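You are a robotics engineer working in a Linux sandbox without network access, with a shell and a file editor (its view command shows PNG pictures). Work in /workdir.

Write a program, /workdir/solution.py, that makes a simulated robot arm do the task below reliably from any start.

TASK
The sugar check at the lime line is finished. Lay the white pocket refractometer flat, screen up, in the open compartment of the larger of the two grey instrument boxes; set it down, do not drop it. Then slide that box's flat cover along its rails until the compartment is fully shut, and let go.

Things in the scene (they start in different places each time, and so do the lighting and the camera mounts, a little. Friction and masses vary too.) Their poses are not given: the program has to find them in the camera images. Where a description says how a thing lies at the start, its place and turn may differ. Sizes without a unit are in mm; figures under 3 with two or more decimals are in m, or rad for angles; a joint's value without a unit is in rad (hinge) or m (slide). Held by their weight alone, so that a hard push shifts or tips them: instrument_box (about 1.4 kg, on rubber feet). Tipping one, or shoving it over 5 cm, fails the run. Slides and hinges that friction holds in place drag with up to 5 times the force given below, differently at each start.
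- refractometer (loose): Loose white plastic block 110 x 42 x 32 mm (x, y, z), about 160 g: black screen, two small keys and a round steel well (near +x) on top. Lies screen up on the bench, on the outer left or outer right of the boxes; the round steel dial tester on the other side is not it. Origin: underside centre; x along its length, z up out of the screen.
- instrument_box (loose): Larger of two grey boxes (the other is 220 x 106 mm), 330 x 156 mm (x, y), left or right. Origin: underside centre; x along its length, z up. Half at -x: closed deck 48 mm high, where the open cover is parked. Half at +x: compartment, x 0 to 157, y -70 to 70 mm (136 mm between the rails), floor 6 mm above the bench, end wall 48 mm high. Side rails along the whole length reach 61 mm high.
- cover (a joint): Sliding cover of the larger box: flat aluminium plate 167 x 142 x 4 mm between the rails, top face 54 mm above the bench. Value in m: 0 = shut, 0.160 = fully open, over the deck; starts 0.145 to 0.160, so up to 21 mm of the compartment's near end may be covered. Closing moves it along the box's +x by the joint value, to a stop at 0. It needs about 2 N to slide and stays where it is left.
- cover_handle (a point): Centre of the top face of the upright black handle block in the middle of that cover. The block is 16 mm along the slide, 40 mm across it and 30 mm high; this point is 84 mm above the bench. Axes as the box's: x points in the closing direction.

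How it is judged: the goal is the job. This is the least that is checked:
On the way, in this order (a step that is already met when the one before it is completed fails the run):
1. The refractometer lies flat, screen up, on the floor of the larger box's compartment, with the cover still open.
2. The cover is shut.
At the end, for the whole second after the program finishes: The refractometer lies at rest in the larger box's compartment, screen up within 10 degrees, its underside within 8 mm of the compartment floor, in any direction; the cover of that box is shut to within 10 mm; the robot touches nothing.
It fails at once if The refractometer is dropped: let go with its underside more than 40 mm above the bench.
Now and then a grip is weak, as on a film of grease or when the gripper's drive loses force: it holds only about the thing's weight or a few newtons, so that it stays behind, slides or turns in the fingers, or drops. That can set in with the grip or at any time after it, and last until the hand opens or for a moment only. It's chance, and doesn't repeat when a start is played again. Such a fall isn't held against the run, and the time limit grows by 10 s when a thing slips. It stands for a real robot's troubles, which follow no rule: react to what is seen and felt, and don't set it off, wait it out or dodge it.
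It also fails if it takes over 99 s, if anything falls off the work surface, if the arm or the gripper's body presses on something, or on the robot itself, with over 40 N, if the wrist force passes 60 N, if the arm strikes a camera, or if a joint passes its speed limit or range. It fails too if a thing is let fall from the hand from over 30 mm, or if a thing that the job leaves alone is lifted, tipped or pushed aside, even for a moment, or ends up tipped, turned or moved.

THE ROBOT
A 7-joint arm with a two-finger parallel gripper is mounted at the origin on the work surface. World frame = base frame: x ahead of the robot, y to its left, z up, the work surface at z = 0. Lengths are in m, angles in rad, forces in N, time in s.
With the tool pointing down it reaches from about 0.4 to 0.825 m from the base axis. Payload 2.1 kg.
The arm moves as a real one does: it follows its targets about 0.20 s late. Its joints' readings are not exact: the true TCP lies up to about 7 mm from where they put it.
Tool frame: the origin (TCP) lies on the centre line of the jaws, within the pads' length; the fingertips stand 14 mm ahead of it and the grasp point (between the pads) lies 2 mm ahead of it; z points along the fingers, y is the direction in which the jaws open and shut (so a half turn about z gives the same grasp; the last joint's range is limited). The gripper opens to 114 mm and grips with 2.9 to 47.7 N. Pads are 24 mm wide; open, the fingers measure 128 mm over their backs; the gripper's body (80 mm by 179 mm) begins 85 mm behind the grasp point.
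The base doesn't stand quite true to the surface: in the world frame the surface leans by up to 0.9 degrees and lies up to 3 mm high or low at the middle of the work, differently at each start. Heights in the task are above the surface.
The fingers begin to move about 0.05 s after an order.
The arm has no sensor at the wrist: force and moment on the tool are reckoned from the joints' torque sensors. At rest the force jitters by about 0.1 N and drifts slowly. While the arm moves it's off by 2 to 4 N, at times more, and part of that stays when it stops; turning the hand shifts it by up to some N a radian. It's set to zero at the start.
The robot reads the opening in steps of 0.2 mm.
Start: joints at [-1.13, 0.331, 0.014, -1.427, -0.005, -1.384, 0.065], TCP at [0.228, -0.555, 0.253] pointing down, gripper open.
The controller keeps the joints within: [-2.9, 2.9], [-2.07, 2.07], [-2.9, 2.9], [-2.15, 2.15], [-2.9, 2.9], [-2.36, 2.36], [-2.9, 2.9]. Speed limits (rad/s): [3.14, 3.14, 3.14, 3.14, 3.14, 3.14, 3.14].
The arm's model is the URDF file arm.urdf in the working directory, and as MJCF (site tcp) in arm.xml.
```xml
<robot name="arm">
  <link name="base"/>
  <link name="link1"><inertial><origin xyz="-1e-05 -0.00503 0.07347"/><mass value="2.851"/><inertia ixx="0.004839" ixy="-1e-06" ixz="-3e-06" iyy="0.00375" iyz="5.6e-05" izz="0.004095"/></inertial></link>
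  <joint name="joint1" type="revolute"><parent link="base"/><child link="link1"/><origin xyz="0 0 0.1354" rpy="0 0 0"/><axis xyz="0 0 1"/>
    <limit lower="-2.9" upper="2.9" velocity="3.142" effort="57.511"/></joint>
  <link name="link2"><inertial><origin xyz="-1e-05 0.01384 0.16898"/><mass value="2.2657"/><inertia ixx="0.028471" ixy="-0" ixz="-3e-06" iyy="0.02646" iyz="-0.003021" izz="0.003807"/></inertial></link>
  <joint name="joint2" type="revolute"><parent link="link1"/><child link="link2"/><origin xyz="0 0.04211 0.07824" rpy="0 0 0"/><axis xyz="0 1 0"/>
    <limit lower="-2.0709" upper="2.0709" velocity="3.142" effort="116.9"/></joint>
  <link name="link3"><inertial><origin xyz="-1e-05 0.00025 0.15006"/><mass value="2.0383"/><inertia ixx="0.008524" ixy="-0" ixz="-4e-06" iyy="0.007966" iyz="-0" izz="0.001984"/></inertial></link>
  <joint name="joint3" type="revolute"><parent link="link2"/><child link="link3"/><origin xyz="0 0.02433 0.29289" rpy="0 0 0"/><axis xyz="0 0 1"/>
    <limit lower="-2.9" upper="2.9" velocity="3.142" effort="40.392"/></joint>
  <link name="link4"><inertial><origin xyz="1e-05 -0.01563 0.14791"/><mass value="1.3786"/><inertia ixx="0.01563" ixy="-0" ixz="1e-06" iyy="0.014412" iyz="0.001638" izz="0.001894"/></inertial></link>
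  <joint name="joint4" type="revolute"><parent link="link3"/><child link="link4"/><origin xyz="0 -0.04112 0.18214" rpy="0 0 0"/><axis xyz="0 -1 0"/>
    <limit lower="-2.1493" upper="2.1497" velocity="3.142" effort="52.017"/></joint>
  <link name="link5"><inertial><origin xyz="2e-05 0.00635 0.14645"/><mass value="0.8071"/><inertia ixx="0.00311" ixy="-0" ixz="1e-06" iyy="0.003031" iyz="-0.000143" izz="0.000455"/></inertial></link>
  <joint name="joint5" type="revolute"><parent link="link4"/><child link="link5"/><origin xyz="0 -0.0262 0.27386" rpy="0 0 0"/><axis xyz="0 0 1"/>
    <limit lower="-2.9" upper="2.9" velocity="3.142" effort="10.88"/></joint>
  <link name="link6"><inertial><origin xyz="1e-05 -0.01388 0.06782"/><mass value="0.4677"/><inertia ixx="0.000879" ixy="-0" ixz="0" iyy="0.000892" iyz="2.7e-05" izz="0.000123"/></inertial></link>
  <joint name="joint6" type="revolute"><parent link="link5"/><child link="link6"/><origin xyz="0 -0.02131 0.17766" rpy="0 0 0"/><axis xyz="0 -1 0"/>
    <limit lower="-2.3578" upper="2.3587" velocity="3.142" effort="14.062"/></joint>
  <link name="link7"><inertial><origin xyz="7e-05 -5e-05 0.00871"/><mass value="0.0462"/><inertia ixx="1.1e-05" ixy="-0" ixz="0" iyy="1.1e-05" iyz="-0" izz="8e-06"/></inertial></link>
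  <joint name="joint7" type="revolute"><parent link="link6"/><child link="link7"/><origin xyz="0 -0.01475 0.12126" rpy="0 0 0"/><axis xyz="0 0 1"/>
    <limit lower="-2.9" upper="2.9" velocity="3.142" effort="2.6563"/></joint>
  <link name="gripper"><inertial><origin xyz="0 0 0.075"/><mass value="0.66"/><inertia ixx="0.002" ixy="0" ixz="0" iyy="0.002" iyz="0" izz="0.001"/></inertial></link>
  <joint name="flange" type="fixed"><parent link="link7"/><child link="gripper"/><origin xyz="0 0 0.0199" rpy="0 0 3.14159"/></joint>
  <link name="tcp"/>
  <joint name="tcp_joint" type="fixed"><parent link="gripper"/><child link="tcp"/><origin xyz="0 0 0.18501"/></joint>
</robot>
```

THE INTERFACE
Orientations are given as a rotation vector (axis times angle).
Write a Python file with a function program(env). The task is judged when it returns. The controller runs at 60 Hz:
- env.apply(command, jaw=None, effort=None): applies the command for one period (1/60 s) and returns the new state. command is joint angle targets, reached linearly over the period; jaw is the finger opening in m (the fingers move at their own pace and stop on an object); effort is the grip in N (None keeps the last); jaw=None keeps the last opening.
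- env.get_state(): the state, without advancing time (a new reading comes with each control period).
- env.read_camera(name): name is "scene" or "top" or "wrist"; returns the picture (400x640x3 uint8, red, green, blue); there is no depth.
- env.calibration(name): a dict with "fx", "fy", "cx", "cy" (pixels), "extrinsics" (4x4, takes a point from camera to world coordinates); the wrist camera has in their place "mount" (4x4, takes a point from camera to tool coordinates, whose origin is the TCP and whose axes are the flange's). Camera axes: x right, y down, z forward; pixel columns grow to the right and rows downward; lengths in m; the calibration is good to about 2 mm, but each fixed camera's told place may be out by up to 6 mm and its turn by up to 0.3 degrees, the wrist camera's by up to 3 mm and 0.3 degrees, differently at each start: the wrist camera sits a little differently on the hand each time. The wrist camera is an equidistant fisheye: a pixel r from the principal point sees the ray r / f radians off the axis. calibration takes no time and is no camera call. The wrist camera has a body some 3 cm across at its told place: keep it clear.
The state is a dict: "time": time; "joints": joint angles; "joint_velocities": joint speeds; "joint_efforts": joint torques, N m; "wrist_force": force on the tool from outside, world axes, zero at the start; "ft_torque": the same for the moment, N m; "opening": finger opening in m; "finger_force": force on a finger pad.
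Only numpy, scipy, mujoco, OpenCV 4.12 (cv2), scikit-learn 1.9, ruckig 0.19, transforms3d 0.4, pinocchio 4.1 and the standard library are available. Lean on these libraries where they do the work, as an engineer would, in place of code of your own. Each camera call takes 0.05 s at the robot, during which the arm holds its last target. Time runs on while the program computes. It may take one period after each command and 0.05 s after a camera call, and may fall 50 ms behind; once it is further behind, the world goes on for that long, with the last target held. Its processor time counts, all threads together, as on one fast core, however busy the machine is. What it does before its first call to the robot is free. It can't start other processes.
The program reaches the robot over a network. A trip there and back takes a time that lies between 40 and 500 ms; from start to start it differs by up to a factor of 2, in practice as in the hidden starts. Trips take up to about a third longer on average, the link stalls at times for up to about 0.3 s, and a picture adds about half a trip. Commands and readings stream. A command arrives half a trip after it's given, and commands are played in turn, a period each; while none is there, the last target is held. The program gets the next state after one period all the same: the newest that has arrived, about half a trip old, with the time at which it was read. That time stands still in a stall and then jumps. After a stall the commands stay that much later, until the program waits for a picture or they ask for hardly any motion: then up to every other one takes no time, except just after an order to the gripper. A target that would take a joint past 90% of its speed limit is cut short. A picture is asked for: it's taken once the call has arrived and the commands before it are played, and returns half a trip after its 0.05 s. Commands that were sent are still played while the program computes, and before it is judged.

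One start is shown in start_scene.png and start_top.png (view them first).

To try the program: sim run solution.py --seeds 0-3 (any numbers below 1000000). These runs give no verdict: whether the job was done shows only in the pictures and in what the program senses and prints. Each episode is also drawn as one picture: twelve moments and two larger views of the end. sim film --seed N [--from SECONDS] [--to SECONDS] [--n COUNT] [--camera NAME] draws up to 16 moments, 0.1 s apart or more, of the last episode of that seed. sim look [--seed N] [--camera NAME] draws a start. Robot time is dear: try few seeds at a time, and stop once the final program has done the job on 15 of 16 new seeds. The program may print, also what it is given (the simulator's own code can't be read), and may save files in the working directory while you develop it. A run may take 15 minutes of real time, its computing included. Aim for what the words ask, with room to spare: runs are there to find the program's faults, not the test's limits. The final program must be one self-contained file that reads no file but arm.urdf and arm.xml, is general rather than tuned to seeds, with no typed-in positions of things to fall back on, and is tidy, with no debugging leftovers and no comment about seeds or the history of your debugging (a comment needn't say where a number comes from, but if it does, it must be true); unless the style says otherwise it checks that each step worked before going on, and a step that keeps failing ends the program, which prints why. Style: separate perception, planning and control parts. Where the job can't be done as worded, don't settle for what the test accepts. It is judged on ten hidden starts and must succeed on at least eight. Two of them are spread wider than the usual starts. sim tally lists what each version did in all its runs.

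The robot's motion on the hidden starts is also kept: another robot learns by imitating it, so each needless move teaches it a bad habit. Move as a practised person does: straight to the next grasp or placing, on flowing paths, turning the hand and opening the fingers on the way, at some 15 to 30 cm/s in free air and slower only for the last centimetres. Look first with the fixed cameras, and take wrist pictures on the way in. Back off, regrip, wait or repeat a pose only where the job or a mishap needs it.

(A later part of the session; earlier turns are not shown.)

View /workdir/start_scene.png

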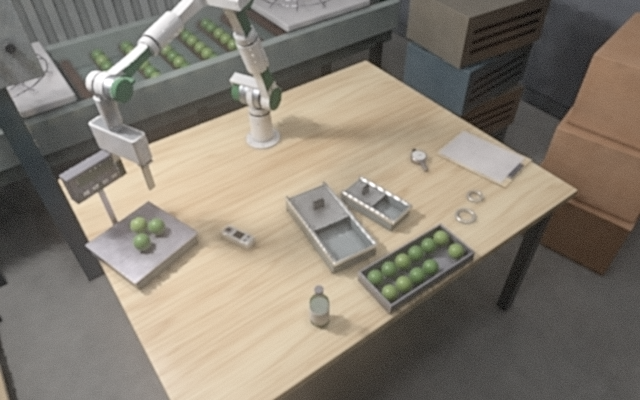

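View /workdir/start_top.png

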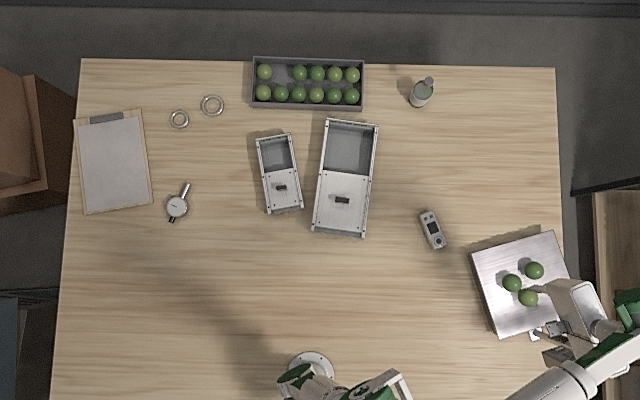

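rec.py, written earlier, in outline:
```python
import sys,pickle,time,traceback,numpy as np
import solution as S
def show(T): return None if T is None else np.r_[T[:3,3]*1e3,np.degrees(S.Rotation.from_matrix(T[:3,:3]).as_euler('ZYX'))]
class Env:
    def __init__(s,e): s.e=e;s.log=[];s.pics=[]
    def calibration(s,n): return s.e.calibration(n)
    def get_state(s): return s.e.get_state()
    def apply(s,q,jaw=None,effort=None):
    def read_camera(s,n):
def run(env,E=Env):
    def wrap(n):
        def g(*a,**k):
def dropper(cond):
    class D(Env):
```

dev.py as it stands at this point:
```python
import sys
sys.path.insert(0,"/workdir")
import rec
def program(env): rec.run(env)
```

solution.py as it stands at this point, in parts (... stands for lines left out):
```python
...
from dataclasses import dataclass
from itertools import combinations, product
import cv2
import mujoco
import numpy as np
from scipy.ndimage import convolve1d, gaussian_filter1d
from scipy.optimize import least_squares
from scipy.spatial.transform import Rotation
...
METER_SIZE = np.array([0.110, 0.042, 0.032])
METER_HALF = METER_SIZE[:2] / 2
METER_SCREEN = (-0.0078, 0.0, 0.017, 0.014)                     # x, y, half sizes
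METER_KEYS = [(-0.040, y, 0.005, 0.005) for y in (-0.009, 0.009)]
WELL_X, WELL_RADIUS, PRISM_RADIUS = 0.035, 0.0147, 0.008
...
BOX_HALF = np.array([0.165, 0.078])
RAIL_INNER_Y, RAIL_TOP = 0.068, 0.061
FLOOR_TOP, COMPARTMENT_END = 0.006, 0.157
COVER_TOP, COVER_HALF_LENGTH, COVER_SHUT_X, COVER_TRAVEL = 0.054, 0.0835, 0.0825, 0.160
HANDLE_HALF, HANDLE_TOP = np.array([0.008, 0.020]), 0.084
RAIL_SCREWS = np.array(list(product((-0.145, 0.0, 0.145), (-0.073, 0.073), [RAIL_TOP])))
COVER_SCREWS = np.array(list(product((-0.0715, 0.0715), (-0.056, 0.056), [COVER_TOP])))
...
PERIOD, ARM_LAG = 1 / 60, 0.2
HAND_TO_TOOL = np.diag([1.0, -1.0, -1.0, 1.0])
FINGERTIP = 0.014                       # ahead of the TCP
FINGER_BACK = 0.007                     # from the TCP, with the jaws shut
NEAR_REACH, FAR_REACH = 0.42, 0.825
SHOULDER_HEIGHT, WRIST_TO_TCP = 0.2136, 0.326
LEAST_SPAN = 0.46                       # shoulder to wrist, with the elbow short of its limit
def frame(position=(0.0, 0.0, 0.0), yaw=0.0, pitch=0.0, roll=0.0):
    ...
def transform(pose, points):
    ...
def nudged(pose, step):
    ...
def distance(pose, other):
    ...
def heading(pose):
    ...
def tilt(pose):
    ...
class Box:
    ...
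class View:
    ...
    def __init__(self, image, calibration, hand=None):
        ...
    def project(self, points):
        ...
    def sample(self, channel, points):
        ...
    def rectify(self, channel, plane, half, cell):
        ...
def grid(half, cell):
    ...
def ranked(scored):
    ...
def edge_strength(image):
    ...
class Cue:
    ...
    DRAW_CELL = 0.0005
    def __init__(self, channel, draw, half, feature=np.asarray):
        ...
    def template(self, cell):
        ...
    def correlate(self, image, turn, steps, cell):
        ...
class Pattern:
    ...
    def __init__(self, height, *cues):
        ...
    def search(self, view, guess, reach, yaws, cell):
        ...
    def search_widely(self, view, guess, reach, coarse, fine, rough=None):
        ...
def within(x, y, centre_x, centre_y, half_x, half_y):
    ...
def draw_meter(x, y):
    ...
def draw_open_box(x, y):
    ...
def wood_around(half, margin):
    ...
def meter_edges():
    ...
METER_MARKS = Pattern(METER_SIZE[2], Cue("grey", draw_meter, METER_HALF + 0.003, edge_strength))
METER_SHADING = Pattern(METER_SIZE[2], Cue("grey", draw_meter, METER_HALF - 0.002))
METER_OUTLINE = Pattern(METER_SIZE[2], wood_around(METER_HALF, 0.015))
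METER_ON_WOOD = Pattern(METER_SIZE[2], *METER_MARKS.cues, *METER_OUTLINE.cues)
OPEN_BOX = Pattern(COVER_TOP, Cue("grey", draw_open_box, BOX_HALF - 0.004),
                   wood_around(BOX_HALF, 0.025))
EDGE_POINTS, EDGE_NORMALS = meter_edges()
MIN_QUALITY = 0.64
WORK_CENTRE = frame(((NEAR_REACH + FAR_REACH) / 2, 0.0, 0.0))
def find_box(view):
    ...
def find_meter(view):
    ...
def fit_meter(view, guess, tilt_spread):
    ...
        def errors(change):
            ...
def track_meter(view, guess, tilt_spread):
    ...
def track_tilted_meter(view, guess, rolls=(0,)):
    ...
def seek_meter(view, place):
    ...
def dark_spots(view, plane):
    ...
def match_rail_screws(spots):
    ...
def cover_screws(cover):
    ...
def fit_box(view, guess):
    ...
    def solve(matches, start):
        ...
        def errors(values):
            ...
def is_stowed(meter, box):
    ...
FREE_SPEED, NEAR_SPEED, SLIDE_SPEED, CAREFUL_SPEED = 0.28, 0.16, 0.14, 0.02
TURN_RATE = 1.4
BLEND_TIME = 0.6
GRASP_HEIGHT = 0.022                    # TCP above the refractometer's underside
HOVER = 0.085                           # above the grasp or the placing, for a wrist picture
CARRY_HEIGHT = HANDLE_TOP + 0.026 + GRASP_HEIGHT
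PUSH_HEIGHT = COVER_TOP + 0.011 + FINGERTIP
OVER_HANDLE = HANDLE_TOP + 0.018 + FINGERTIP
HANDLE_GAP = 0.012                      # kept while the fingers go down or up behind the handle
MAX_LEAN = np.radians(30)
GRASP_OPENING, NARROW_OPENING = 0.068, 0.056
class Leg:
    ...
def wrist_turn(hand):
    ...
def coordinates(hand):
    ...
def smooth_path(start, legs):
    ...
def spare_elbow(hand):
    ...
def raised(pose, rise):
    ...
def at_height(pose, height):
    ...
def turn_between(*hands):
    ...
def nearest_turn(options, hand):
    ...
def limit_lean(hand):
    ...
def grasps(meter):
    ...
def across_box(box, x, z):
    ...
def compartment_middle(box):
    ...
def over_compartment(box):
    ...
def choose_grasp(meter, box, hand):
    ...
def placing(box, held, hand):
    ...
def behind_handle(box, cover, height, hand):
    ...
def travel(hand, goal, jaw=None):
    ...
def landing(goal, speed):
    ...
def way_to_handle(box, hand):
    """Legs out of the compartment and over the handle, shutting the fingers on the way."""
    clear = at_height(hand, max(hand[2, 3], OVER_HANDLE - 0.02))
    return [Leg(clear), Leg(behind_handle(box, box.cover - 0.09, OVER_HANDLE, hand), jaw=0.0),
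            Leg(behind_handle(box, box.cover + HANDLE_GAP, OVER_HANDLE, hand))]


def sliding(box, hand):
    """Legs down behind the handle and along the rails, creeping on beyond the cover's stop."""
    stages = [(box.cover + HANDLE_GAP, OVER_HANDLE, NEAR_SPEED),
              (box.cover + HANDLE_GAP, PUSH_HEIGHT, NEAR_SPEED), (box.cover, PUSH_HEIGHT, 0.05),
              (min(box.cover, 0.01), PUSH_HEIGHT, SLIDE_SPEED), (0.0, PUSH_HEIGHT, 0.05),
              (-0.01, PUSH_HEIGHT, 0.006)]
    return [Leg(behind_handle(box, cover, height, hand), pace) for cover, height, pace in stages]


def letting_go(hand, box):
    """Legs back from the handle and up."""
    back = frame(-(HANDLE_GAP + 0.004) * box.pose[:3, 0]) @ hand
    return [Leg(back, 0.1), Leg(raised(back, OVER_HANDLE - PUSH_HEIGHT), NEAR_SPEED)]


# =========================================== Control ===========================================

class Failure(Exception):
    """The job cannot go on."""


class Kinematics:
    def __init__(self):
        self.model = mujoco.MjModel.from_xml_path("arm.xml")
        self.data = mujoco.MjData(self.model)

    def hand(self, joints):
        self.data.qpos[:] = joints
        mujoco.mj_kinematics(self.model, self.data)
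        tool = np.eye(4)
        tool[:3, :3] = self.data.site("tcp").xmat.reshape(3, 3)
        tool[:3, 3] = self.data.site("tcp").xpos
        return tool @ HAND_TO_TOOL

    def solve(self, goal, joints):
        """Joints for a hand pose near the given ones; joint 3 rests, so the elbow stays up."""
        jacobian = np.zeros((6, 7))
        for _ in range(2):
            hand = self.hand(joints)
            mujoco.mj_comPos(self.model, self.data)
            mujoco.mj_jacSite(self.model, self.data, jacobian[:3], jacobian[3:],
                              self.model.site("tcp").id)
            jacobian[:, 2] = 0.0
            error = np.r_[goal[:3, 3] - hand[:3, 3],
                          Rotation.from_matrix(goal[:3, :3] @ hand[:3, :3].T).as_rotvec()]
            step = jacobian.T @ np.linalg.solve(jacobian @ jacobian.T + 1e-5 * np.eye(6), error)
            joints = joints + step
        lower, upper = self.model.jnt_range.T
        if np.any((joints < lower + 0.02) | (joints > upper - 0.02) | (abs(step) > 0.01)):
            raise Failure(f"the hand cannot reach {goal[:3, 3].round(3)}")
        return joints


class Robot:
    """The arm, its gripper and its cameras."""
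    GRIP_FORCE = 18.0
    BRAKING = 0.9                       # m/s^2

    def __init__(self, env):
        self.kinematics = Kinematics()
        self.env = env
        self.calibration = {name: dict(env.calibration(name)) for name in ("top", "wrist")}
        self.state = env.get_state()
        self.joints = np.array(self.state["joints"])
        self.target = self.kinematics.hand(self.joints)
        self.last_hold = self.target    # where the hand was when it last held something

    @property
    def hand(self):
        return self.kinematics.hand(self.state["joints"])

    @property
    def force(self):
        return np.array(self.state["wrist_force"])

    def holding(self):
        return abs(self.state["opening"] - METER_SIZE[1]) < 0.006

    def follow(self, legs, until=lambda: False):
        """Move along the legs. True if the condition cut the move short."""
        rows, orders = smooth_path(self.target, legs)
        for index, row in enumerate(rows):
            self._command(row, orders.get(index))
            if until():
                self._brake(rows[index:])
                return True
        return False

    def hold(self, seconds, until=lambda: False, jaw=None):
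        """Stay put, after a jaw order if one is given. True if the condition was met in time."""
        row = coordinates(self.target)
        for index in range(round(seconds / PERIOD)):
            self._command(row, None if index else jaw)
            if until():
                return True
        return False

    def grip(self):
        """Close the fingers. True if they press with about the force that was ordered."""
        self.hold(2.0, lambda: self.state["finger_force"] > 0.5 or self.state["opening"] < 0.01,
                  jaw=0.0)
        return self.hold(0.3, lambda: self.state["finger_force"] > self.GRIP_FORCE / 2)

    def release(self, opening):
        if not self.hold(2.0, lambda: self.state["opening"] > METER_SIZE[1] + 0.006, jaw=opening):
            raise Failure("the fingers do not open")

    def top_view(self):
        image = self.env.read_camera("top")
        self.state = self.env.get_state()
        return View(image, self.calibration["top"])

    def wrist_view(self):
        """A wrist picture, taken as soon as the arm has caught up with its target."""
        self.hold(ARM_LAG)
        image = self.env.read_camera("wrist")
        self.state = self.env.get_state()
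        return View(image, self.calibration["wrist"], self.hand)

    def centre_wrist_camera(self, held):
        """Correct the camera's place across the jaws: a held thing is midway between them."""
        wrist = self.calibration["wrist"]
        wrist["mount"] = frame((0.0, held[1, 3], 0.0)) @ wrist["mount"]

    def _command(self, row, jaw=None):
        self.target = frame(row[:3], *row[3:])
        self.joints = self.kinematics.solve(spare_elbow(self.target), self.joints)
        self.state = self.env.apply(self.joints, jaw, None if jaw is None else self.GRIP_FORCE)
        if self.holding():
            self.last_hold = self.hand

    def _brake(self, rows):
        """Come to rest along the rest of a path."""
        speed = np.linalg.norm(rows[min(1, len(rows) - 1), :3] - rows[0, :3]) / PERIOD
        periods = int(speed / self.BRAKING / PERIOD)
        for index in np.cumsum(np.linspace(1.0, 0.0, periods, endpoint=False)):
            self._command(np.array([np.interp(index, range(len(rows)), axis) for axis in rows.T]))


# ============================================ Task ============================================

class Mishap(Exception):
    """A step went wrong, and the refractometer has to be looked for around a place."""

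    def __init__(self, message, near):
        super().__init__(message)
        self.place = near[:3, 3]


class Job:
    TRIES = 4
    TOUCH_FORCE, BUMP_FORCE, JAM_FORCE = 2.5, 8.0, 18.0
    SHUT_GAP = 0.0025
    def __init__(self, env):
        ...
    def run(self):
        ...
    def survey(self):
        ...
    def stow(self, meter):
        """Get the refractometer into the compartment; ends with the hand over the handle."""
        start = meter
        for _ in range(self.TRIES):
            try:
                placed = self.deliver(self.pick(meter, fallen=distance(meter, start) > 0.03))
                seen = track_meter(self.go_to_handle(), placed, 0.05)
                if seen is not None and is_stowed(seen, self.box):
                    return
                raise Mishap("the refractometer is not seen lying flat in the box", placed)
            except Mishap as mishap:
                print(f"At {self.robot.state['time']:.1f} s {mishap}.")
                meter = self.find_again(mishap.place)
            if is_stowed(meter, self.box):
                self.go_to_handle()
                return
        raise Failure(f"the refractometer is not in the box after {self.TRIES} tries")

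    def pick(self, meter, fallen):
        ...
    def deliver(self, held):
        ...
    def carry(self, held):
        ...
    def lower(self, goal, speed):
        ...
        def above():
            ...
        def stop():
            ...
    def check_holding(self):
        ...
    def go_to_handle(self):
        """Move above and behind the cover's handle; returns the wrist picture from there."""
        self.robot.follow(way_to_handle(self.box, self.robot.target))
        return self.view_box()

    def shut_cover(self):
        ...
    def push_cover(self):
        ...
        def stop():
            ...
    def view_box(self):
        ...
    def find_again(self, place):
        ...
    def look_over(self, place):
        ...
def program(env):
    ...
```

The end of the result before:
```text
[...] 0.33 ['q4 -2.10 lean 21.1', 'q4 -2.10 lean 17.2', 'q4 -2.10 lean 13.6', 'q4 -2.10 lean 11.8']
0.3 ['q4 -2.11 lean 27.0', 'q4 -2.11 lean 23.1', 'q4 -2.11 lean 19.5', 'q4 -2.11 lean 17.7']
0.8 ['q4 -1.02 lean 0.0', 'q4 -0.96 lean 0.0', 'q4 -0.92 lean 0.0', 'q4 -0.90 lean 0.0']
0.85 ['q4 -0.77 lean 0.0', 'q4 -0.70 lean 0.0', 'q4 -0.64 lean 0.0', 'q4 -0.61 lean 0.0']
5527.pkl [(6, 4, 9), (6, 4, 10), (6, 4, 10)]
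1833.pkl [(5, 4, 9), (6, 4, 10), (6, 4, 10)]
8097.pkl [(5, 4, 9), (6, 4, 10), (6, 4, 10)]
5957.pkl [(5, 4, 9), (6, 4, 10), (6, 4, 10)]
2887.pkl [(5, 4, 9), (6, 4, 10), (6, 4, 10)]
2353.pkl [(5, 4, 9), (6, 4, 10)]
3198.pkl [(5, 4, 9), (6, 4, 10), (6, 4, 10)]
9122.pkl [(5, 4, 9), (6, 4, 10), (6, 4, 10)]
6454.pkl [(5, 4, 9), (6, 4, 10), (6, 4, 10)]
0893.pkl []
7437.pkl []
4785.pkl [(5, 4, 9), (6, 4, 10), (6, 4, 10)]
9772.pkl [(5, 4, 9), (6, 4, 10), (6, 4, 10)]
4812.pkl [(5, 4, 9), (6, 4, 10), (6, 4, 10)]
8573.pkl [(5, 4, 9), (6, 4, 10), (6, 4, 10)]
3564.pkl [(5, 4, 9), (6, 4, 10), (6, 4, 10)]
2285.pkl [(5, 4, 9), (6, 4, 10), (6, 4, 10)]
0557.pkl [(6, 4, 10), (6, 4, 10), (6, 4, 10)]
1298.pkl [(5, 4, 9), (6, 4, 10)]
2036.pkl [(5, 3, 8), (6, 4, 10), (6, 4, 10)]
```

```bash
cd /workdir; cat > pivot.py <<'E'
import sys
sys.path.insert(0,"/workdir")
import rec,numpy as np
S=rec.S;K=S.Kinematics()
S.grasps=lambda m:[S.limit_lean(m@S.frame((0.02,0,S.GRASP_HEIGHT),y)) for y in (0,np.pi)]
class P(rec.Env):
    n=0
    def apply(s,q,jaw=None,effort=None):
        st=s.e.get_state()
        if s.n or (st['finger_force']>5 and st['opening']>.03 and K.hand(st['joints'])[2,3]>.125):
            s.n+=1
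            if s.n==1: jaw,effort=.0425,2.9
            if s.n==5: jaw,effort=0.,18.
        return rec.Env.apply(s,q,jaw,effort)
def program(env): rec.run(env,P)
E
printf 'import sys\nsys.path.insert(0,"/workdir")\nimport rec\ndef program(env): rec.run(env,rec.dropper(lambda p,p0: p[1]>-.2 and p[2]<.112))\n' > drope.py
sim run dev.py --seeds 18 | grep -v drawn; sim run dev.py --seeds 7| grep -v drawn; sim run pivot.py --seeds 9; sim run drope.py --seeds 11
```

```text
seed 18: ran (18.12 s, 0.42 s of it while the program computed)
  peaks (forces smoothed over 0.04 s; joint_speed as a share of its limit): {'wrist_N': 13.17, 'joint_speed': 0.32}
  printed:
    0.4 find_box 0.16s (array([495.1, -72.1,   0. ,  -8.5,   0. ,   0. ]), 160.0)
    0.5 find_meter 0.14s [ 463.7 -306.2    0.  -103.     0.     0. ]
    3.2 track_meter 0.03s [ 461.  -311.4    0.9 -102.3    0.1    0.2]
    7.5 fit_box 0.04s (array([496.9, -75.4,   5.3,  -9.3,  -1.1,   0.5]), np.float64(156.1))
    7.5 track_meter 0.03s [575.9 -85.5  93.8 -98.6  -0.7   0.7]
    11.6 fit_box 0.03s (array([496.7, -75.5,   5. ,  -9.2,  -0.9,   0.6]), np.float64(154.9))
    11.7 track_meter 0.03s [581.8 -89.8  10.8 -99.2  -0.1   2.3]
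    16.7 fit_box 0.03s (array([496.2, -75.4,   5.4,  -9.2,  -0.6,   0.5]), np.float64(-0.3))
    Done: the refractometer lies in the box and the cover is shut.
    [4.87 42.0 17.9] [9.47 42.2 2.5] data/run_5334916298.pkl
1 run
seed 7: ran (19.37 s, 0.46 s of it while the program computed)
  peaks (forces smoothed over 0.04 s; joint_speed as a share of its limit): {'wrist_N': 10.83, 'joint_speed': 0.25}
  printed:
    0.3 find_box 0.15s (array([558.3, -43. ,   0. ,  -5.5,   0. ,   0. ]), 160.0)
    0.5 find_meter 0.14s [427.1 316.2   0.  116.    0.    0. ]
    4.9 track_meter 0.04s [433.3 314.9   7.2 117.4  -0.1  -0.1]
    9.5 fit_box 0.03s (array([561. , -44.7,   4.3,  -5.9,  -0.6,   1.2]), np.float64(157.8))
    9.6 track_meter 0.03s [641.1 -49.4  91.4  84.8  -0.4  -1.3]
    13.5 fit_box 0.04s (array([556.5, -43.9,   2.3,  -5.9,  -0.3,   1.2]), np.float64(156.5))
    13.5 track_meter 0.03s [639.4 -51.2  11.3  83.6  -1.4  -2. ]
    17.9 fit_box 0.04s (array([558.9, -45.2,   4.2,  -5.9,  -0.1,   1.2]), np.float64(1.3))
    Done: the refractometer lies in the box and the cover is shut.
    [6.44 42.0 17.9] [11.29 42.2 3.5] data/run_5360147501.pkl
1 run
seed 9: ran (24.72 s, 0.61 s of it while the program computed)
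  peaks (forces smoothed over 0.04 s; joint_speed as a share of its limit): {'wrist_N': 6.41, 'joint_speed': 0.35}
  printed:
    0.4 find_box 0.14s (array([509.8, -63.3,   0. ,   6. ,   0. ,   0. ]), 160.0)
    0.5 find_meter 0.14s [ 513.  -324.9    0.    64.     0.     0. ]
    3.2 track_meter 0.03s [ 506.2 -335.1    0.1   62.     0.1   -0. ]
    At 6.7 s the refractometer slipped out of the fingers.
    8.4 seek_meter 0.16s [ 537.5 -215.    -0.6   90.5   -0.4    1.1]
    8.4 fit_box 0.01s None
    15.1 fit_box 0.03s (array([505. , -75.1,   1.7,   5.2,   0.4,  -0.3]), np.float64(156.4))
    15.1 track_meter 0.03s [591.6 -74.1  92.9  96.4  -0.4  -0.1]
    19.2 fit_box 0.03s (array([505.9, -73.2,   0.5,   5.3,   0.5,  -0.1]), np.float64(155.4))
    19.2 track_meter 0.04s [590.7 -66.5   4.6  94.3  -0.1  -0.2]
    23.3 fit_box 0.03s (array([506.2, -74.5,   1.5,   5.3,   0.7,  -0.2]), np.float64(-0.3))
    Done: the refractometer lies in the box and the cover is shut.
    [4.88 42.0 17.8] [6.28 42.0 2.9] [12.89 42.0 17.9] data/run_5394026525.pkl
seed 9 drawn, picture: /workdir/pics/film_26_9.png
1 run
seed 11: ran (18.87 s, 0.54 s of it while the program computed)
  peaks (forces smoothed over 0.04 s; joint_speed as a share of its limit): {'wrist_N': 40.77, 'joint_speed': 0.25}
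  printed:
    0.4 find_box 0.15s (array([504.3,  20.8,   0. , -10. ,   0. ,   0. ]), 160.0)
    0.6 find_meter 0.13s [ 484.5 -294.9    0.    91.5    0.     0. ]
    3.3 track_meter 0.04s [ 488.6 -297.3   -3.2   90.8   -0.1    0.1]
    7.8 fit_box 0.03s (array([512.3,  16.5,  -2.4, -10.4,  -0.5,   0.2]), np.float64(153.5))
    7.9 track_meter 0.03s [584.2   5.8  91.4  79.9  -0.7   0.1]
    DROP at 8.0833 [585.1   6.4 112. ]
    At 8.9 s the refractometer slipped out of the fingers.
    11.0 seek_meter 0.16s [560.7  20.    0.   78.7  -1.8  -0.8]
    11.0 fit_box 0.03s (array([512.1,  16.9,  -1.5, -10.3,  -0.6,   0.3]), np.float64(153.5))
    12.9 fit_box 0.03s (array([511.1,  17. ,  -3.8, -10.3,  -0.2,   0.2]), np.float64(152.2))
    17.4 fit_box 0.03s (array([512.1,  16.9,  -2.2, -10.2,  -0.1,   0.1]), np.float64(-0.4))
    Done: the refractometer lies in the box and the cover is shut.
    [4.97 42.0 17.8] [8.37 42.2 2.3] [9.48 38.8 16.8] [9.50 41.0 16.9] [9.52 43.2 14.8] data/run_5422361971.pkl
seed 11 drawn, picture: /workdir/pics/film_27_11.png
1 run
```

```bash
cd /workdir; python3 - <<'E'
s=open('solution.py').read()
def rep(a,b):
    global s
    assert a in s,a
    s=s.replace(a,b,1)
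rep('''    """Legs out of the compartment and over the handle, shutting the fingers on the way."""
    clear = at_height(hand, max(hand[2, 3], OVER_HANDLE - 0.02))
    return [Leg(clear), Leg(behind_handle(box, box.cover - 0.09, OVER_HANDLE, hand), jaw=0.0),
            Leg(behind_handle(box, box.cover + HANDLE_GAP, OVER_HANDLE, hand))]
''','''    """Legs out of the compartment, over the handle and behind it; the fingers shut on the way."""
    clear = at_height(hand, max(hand[2, 3], OVER_HANDLE - 0.02))
    return [Leg(clear), Leg(behind_handle(box, box.cover - 0.09, OVER_HANDLE, hand), jaw=0.0),
            Leg(behind_handle(box, box.cover + HANDLE_GAP, OVER_HANDLE, hand)),
            Leg(behind_handle(box, box.cover + HANDLE_GAP, HANDLE_TOP + FINGERTIP, hand), 0.1)]
''')
rep('''    stages = [(box.cover + HANDLE_GAP, OVER_HANDLE, NEAR_SPEED),
              (box.cover + HANDLE_GAP, PUSH_HEIGHT, NEAR_SPEED), (box.cover, PUSH_HEIGHT, 0.05),
              (min(box.cover, 0.01), PUSH_HEIGHT, SLIDE_SPEED), (0.0, PUSH_HEIGHT, 0.05),
              (-0.01, PUSH_HEIGHT, 0.006)]
    return [Leg(behind_handle(box, cover, height, hand), pace) for cover, height, pace in stages]
''','''    stages = [(box.cover + HANDLE_GAP, NEAR_SPEED), (box.cover, 0.05),
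              (min(box.cover, 0.01), SLIDE_SPEED), (0.0, 0.05), (-0.01, 0.006)]
    return [Leg(behind_handle(box, cover, PUSH_HEIGHT, hand), pace) for cover, pace in stages]
''')
rep("BRAKING = 0.9 ","BRAKING = 1.5 ")
rep("SHUT_GAP = 0.0025","SHUT_GAP = 0.0015")
rep("ends with the hand over the handle","ends with the hand behind the handle")
rep("Move above and behind the cover's handle;","Move behind the cover's handle;")
open('solution.py','w').write(s)
E
sed -i 's/(0.02,0,S.GRASP/(0.03,0,S.GRASP/; s/jaw,effort=.0425,2.9/jaw,effort=0.,2.9/; s/s.n==5/s.n==12/' pivot.py
sim run dev.py --seeds 7| grep -v drawn; sim run pivot.py --seeds 9
```

```text
seed 7: ran (19.41 s, 0.47 s of it while the program computed)
  peaks (forces smoothed over 0.04 s; joint_speed as a share of its limit): {'wrist_N': 10.81, 'joint_speed': 0.25}
  printed:
    0.3 find_box 0.15s (array([558.3, -43. ,   0. ,  -5.5,   0. ,   0. ]), 160.0)
    0.5 find_meter 0.14s [427.1 316.2   0.  116.    0.    0. ]
    4.9 track_meter 0.04s [433.3 314.9   7.2 117.4  -0.1  -0.1]
    9.5 fit_box 0.03s (array([561. , -44.6,   4.2,  -5.9,  -0.6,   1.2]), np.float64(157.8))
    9.6 track_meter 0.03s [641.2 -49.8  91.5  84.8  -0.3  -1.5]
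    13.6 fit_box 0.03s (array([558.5, -44.4,   2.7,  -6. ,  -0.3,   1.1]), np.float64(156.5))
    13.7 track_meter 0.03s [642.6 -50.9  10.   83.6  -1.5  -2. ]
    18.0 fit_box 0.04s (array([558.8, -45.4,   4.2,  -5.9,  -0.2,   1.2]), np.float64(-0.4))
    Done: the refractometer lies in the box and the cover is shut.
    [6.44 42.0 17.9] [11.28 42.2 3.5] data/run_5491001367.pkl
1 run
seed 9: ran (17.08 s, 0.4 s of it while the program computed)
  peaks (forces smoothed over 0.04 s; joint_speed as a share of its limit): {'wrist_N': 7.19, 'joint_speed': 0.35}
  printed:
    0.4 find_box 0.15s (array([509.8, -63.3,   0. ,   6. ,   0. ,   0. ]), 160.0)
    0.5 find_meter 0.14s [ 513.  -324.9    0.    64.     0.     0. ]
    3.3 track_meter 0.03s [ 506.  -335.2   -0.    62.    -0.1   -0. ]
    7.5 fit_box 0.03s (array([505.8, -75.4,   1.5,   5.1,   0.3,  -0.4]), np.float64(156.4))
    7.6 track_meter 0.04s [593.1 -76.5  82.4  95.8 -17.5  -1.9]
    11.7 fit_box 0.02s (array([506.5, -75.5,   0.6,   5.1,   0.3,  -0.2]), np.float64(155.2))
    11.8 track_meter 0.03s [592.6 -68.1   4.2  94.4  -0.3  -0.7]
    15.7 fit_box 0.03s (array([505.1, -74.7,   1.6,   5.3,   0.7,  -0.2]), np.float64(-0.4))
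    Done: the refractometer lies in the box and the cover is shut.
    [4.90 42.0 17.9] [6.28 42.2 2.9] [6.47 42.0 18.0] data/run_5515729223.pkl
seed 9 drawn, picture: /workdir/pics/film_29_9.png
1 run
```

```bash
cd /workdir; sim run solution.py --seeds 100-107
```

```text
seed 100: ran (19.59 s, 0.41 s of it while the program computed)
  peaks (forces smoothed over 0.04 s; joint_speed as a share of its limit): {'wrist_N': 7.58, 'joint_speed': 0.35}
  printed:
    Done: the refractometer lies in the box and the cover is shut.
seed 101: ran (17.25 s, 0.42 s of it while the program computed)
  peaks (forces smoothed over 0.04 s; joint_speed as a share of its limit): {'wrist_N': 7.53, 'joint_speed': 0.52}
  printed:
    Done: the refractometer lies in the box and the cover is shut.
seed 102: ran (17.69 s, 0.42 s of it while the program computed)
  peaks (forces smoothed over 0.04 s; joint_speed as a share of its limit): {'wrist_N': 8.86, 'joint_speed': 0.24}
  printed:
    Done: the refractometer lies in the box and the cover is shut.
seed 103: ran (19.24 s, 0.42 s of it while the program computed)
  peaks (forces smoothed over 0.04 s; joint_speed as a share of its limit): {'wrist_N': 8.19, 'joint_speed': 0.52}
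  printed:
    Done: the refractometer lies in the box and the cover is shut.
seed 104: ran (18.51 s, 0.39 s of it while the program computed)
  peaks (forces smoothed over 0.04 s; joint_speed as a share of its limit): {'wrist_N': 5.9, 'joint_speed': 0.28}
  printed:
    Done: the refractometer lies in the box and the cover is shut.
seed 105: ran (17.94 s, 0.4 s of it while the program computed)
  peaks (forces smoothed over 0.04 s; joint_speed as a share of its limit): {'wrist_N': 8.83, 'joint_speed': 0.58}
  printed:
    Done: the refractometer lies in the box and the cover is shut.
seed 106: ran (17.23 s, 0.38 s of it while the program computed)
  peaks (forces smoothed over 0.04 s; joint_speed as a share of its limit): {'wrist_N': 6.9, 'joint_speed': 0.23}
  printed:
    Done: the refractometer lies in the box and the cover is shut.
seed 107: ran (18.92 s, 0.41 s of it while the program computed)
  peaks (forces smoothed over 0.04 s; joint_speed as a share of its limit): {'wrist_N': 7.48, 'joint_speed': 0.28}
  printed:
    Done: the refractometer lies in the box and the cover is shut.
seed 100 drawn, picture: /workdir/pics/film_37_100.png
seed 101 drawn, picture: /workdir/pics/film_37_101.png
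seed 102 drawn, picture: /workdir/pics/film_37_102.png
seed 103 drawn, picture: /workdir/pics/film_37_103.png
seed 104 drawn, picture: /workdir/pics/film_37_104.png
seed 105 drawn, picture: /workdir/pics/film_37_105.png
seed 106 drawn, picture: /workdir/pics/film_37_106.png
seed 107 drawn, picture: /workdir/pics/film_37_107.png
8 run
```

```bash
cd /workdir; sim run solution.py --seeds 108-115; python3 -c "
import cv2,numpy as np,glob
F=sorted(glob.glob('pics/film_*_1[01][0-9].png'),key=lambda f:f[-7:])
for k in range(2):
    R=[]
    for f in F[8*k:8*k+8]:
        im=cv2.imread(f);R.append(np.hstack([im[0:225,0:300],im[450:675,0:300],cv2.resize(im[675:,:600],(300,225),interpolation=cv2.INTER_AREA)]))
    cv2.imwrite('m%d.png'%(k+2),np.vstack([np.hstack(R[i:i+2]) for i in range(0,8,2)]))"
```

View /workdir/m2.png

View /workdir/m3.png

```text
seed 108: ran (19.27 s, 0.39 s of it while the program computed)
  peaks (forces smoothed over 0.04 s; joint_speed as a share of its limit): {'wrist_N': 11.52, 'joint_speed': 0.56}
  printed:
    Done: the refractometer lies in the box and the cover is shut.
seed 109: ran (19.57 s, 0.41 s of it while the program computed)
  peaks (forces smoothed over 0.04 s; joint_speed as a share of its limit): {'wrist_N': 8.91, 'joint_speed': 0.23}
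  printed:
    Done: the refractometer lies in the box and the cover is shut.
seed 110: ran (19.76 s, 0.4 s of it while the program computed)
  peaks (forces smoothed over 0.04 s; joint_speed as a share of its limit): {'wrist_N': 7.39, 'joint_speed': 0.25}
  printed:
    Done: the refractometer lies in the box and the cover is shut.
seed 111: ran (17.52 s, 0.42 s of it while the program computed)
  peaks (forces smoothed over 0.04 s; joint_speed as a share of its limit): {'wrist_N': 7.45, 'joint_speed': 0.21}
  printed:
    Done: the refractometer lies in the box and the cover is shut.
seed 112: ran (19.58 s, 0.42 s of it while the program computed)
  peaks (forces smoothed over 0.04 s; joint_speed as a share of its limit): {'wrist_N': 7.9, 'joint_speed': 0.49}
  printed:
    Done: the refractometer lies in the box and the cover is shut.
seed 113: ran (18.94 s, 0.41 s of it while the program computed)
  peaks (forces smoothed over 0.04 s; joint_speed as a share of its limit): {'wrist_N': 9.38, 'joint_speed': 0.24}
  printed:
    Done: the refractometer lies in the box and the cover is shut.
seed 114: ran (17.07 s, 0.43 s of it while the program computed)
  peaks (forces smoothed over 0.04 s; joint_speed as a share of its limit): {'wrist_N': 8.12, 'joint_speed': 0.49}
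  printed:
    Done: the refractometer lies in the box and the cover is shut.
seed 115: ran (17.34 s, 0.41 s of it while the program computed)
  peaks (forces smoothed over 0.04 s; joint_speed as a share of its limit): {'wrist_N': 10.82, 'joint_speed': 0.4}
  printed:
    Done: the refractometer lies in the box and the cover is shut.
seed 108 drawn, picture: /workdir/pics/film_45_108.png
seed 109 drawn, picture: /workdir/pics/film_45_109.png
seed 110 drawn, picture: /workdir/pics/film_45_110.png
seed 111 drawn, picture: /workdir/pics/film_45_111.png
seed 112 drawn, picture: /workdir/pics/film_45_112.png
seed 113 drawn, picture: /workdir/pics/film_45_113.png
seed 114 drawn, picture: /workdir/pics/film_45_114.png
seed 115 drawn, picture: /workdir/pics/film_45_115.png
8 run
```

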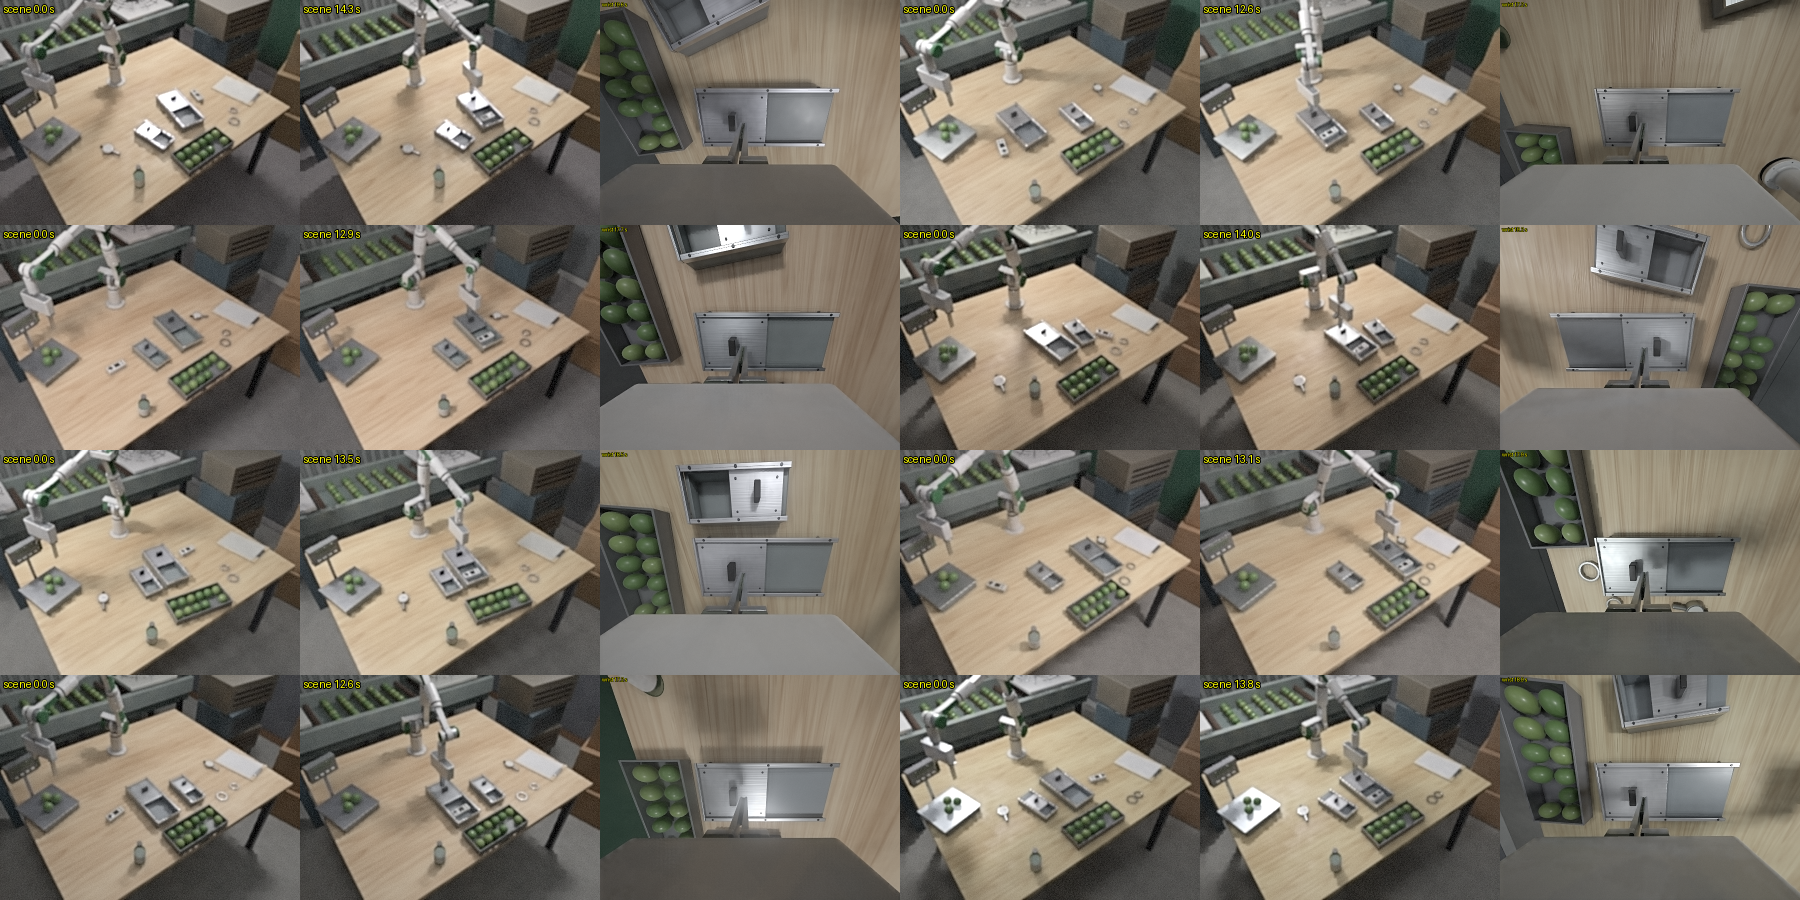

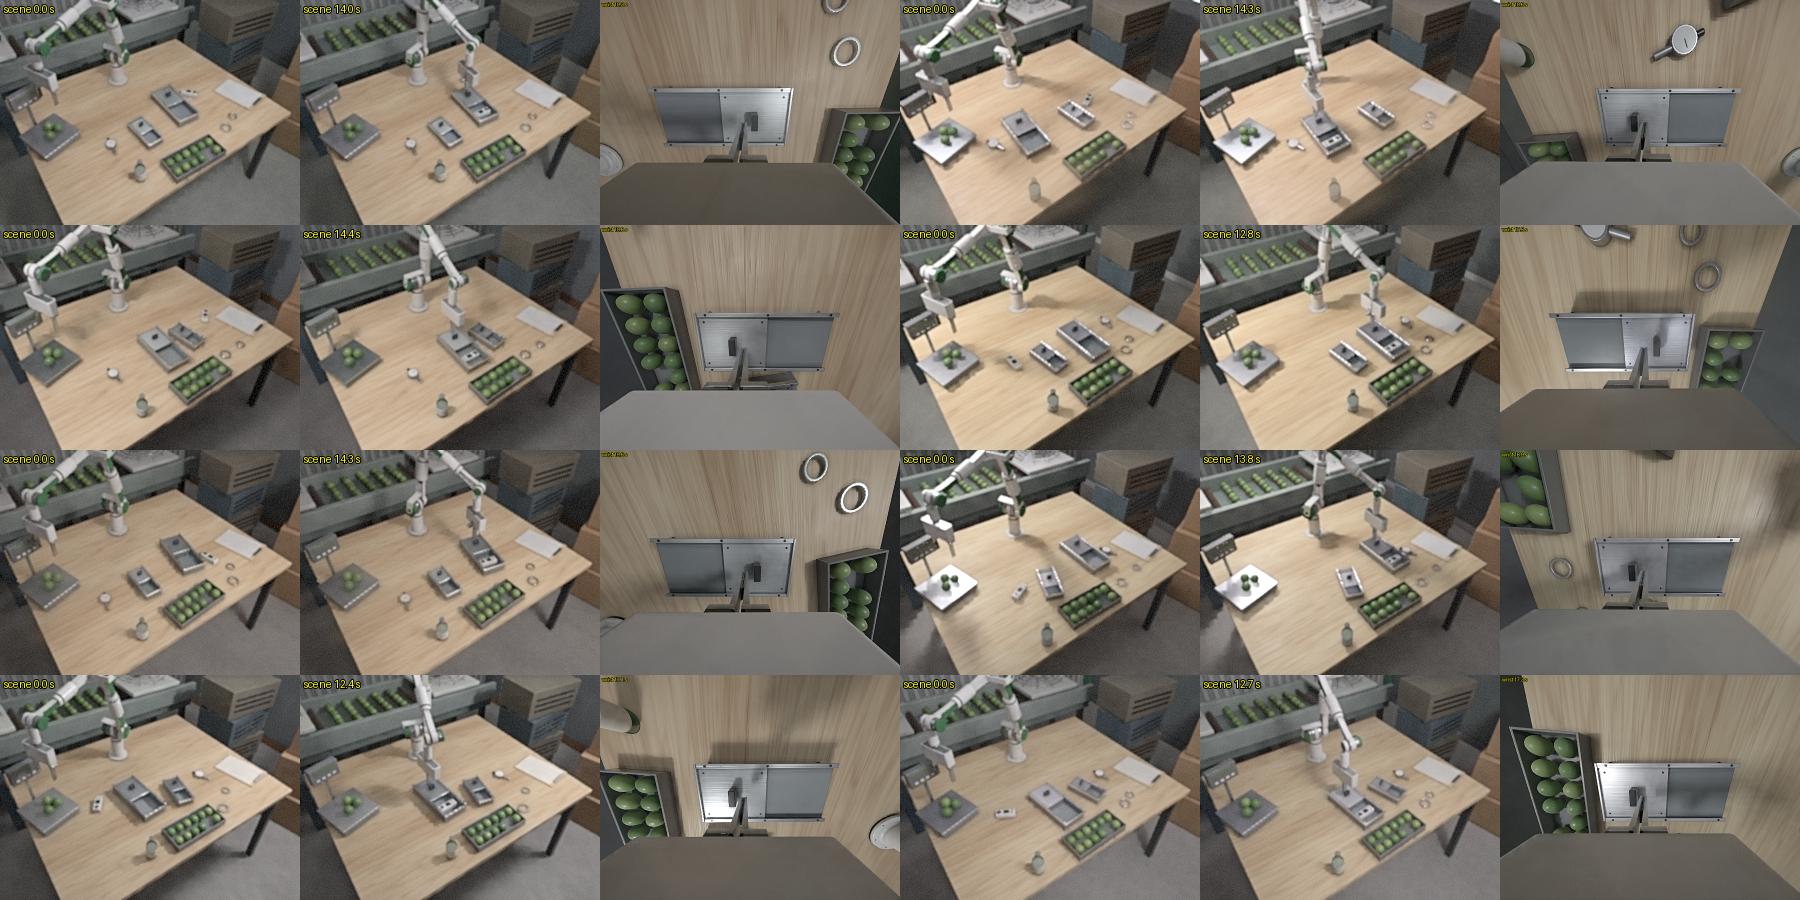

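```bash
cd /workdir; sim tally solution.py | tail -25; mkdir -p dev; mv an?.py t?.py cap.py explore.py rec.py dev.py drop?.py pivot.py m*.png data dev/; rm -rf __pycache__; ls; grep -n -i "seed\|debug\|open(" solution.py; wc -l solution.py
```

```text
version 1, cap.py: 2 runs, on seeds 0-1; peak wrist force 0 N, highest fall 0 mm, largest shift of a thing to be left alone 0 mm
version 2, explore.py: 1 runs, on seeds 1; peak wrist force 12 N, highest fall 0 mm, largest shift of a thing to be left alone 0 mm
version 3, dev.py: 19 runs, on seeds 2-9,11-18; peak wrist force 13 N, highest fall 0 mm, largest shift of a thing to be left alone 0 mm
version 4, dropa.py: 1 runs, on seeds 10; peak wrist force 6 N, highest fall 0 mm, largest shift of a thing to be left alone 0 mm
version 5, dropb.py: 1 runs, on seeds 8; peak wrist force 2 N, highest fall 72 mm, largest shift of a thing to be left alone 0 mm
version 6, dropc.py: 1 runs, on seeds 9; peak wrist force 3 N, highest fall 38 mm, largest shift of a thing to be left alone 0 mm
version 7, dropd.py: 1 runs, on seeds 4; peak wrist force 9 N, highest fall 40 mm, largest shift of a thing to be left alone 0 mm
version 8, pivot.py: 1 runs, on seeds 9; peak wrist force 6 N, highest fall 79 mm, largest shift of a thing to be left alone 0 mm
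version 9, drope.py: 1 runs, on seeds 11; peak wrist force 41 N, highest fall 72 mm, largest shift of a thing to be left alone 0 mm
version 10, pivot.py: 1 runs, on seeds 9; peak wrist force 7 N, highest fall 0 mm, largest shift of a thing to be left alone 0 mm
version 11, solution.py as it stands: 16 runs, on seeds 100-115; peak wrist force 12 N, highest fall 0 mm, largest shift of a thing to be left alone 0 mm
arm.urdf
arm.xml
dev
pics
solution.py
start_scene.png
start_top.png
902 solution.py
```

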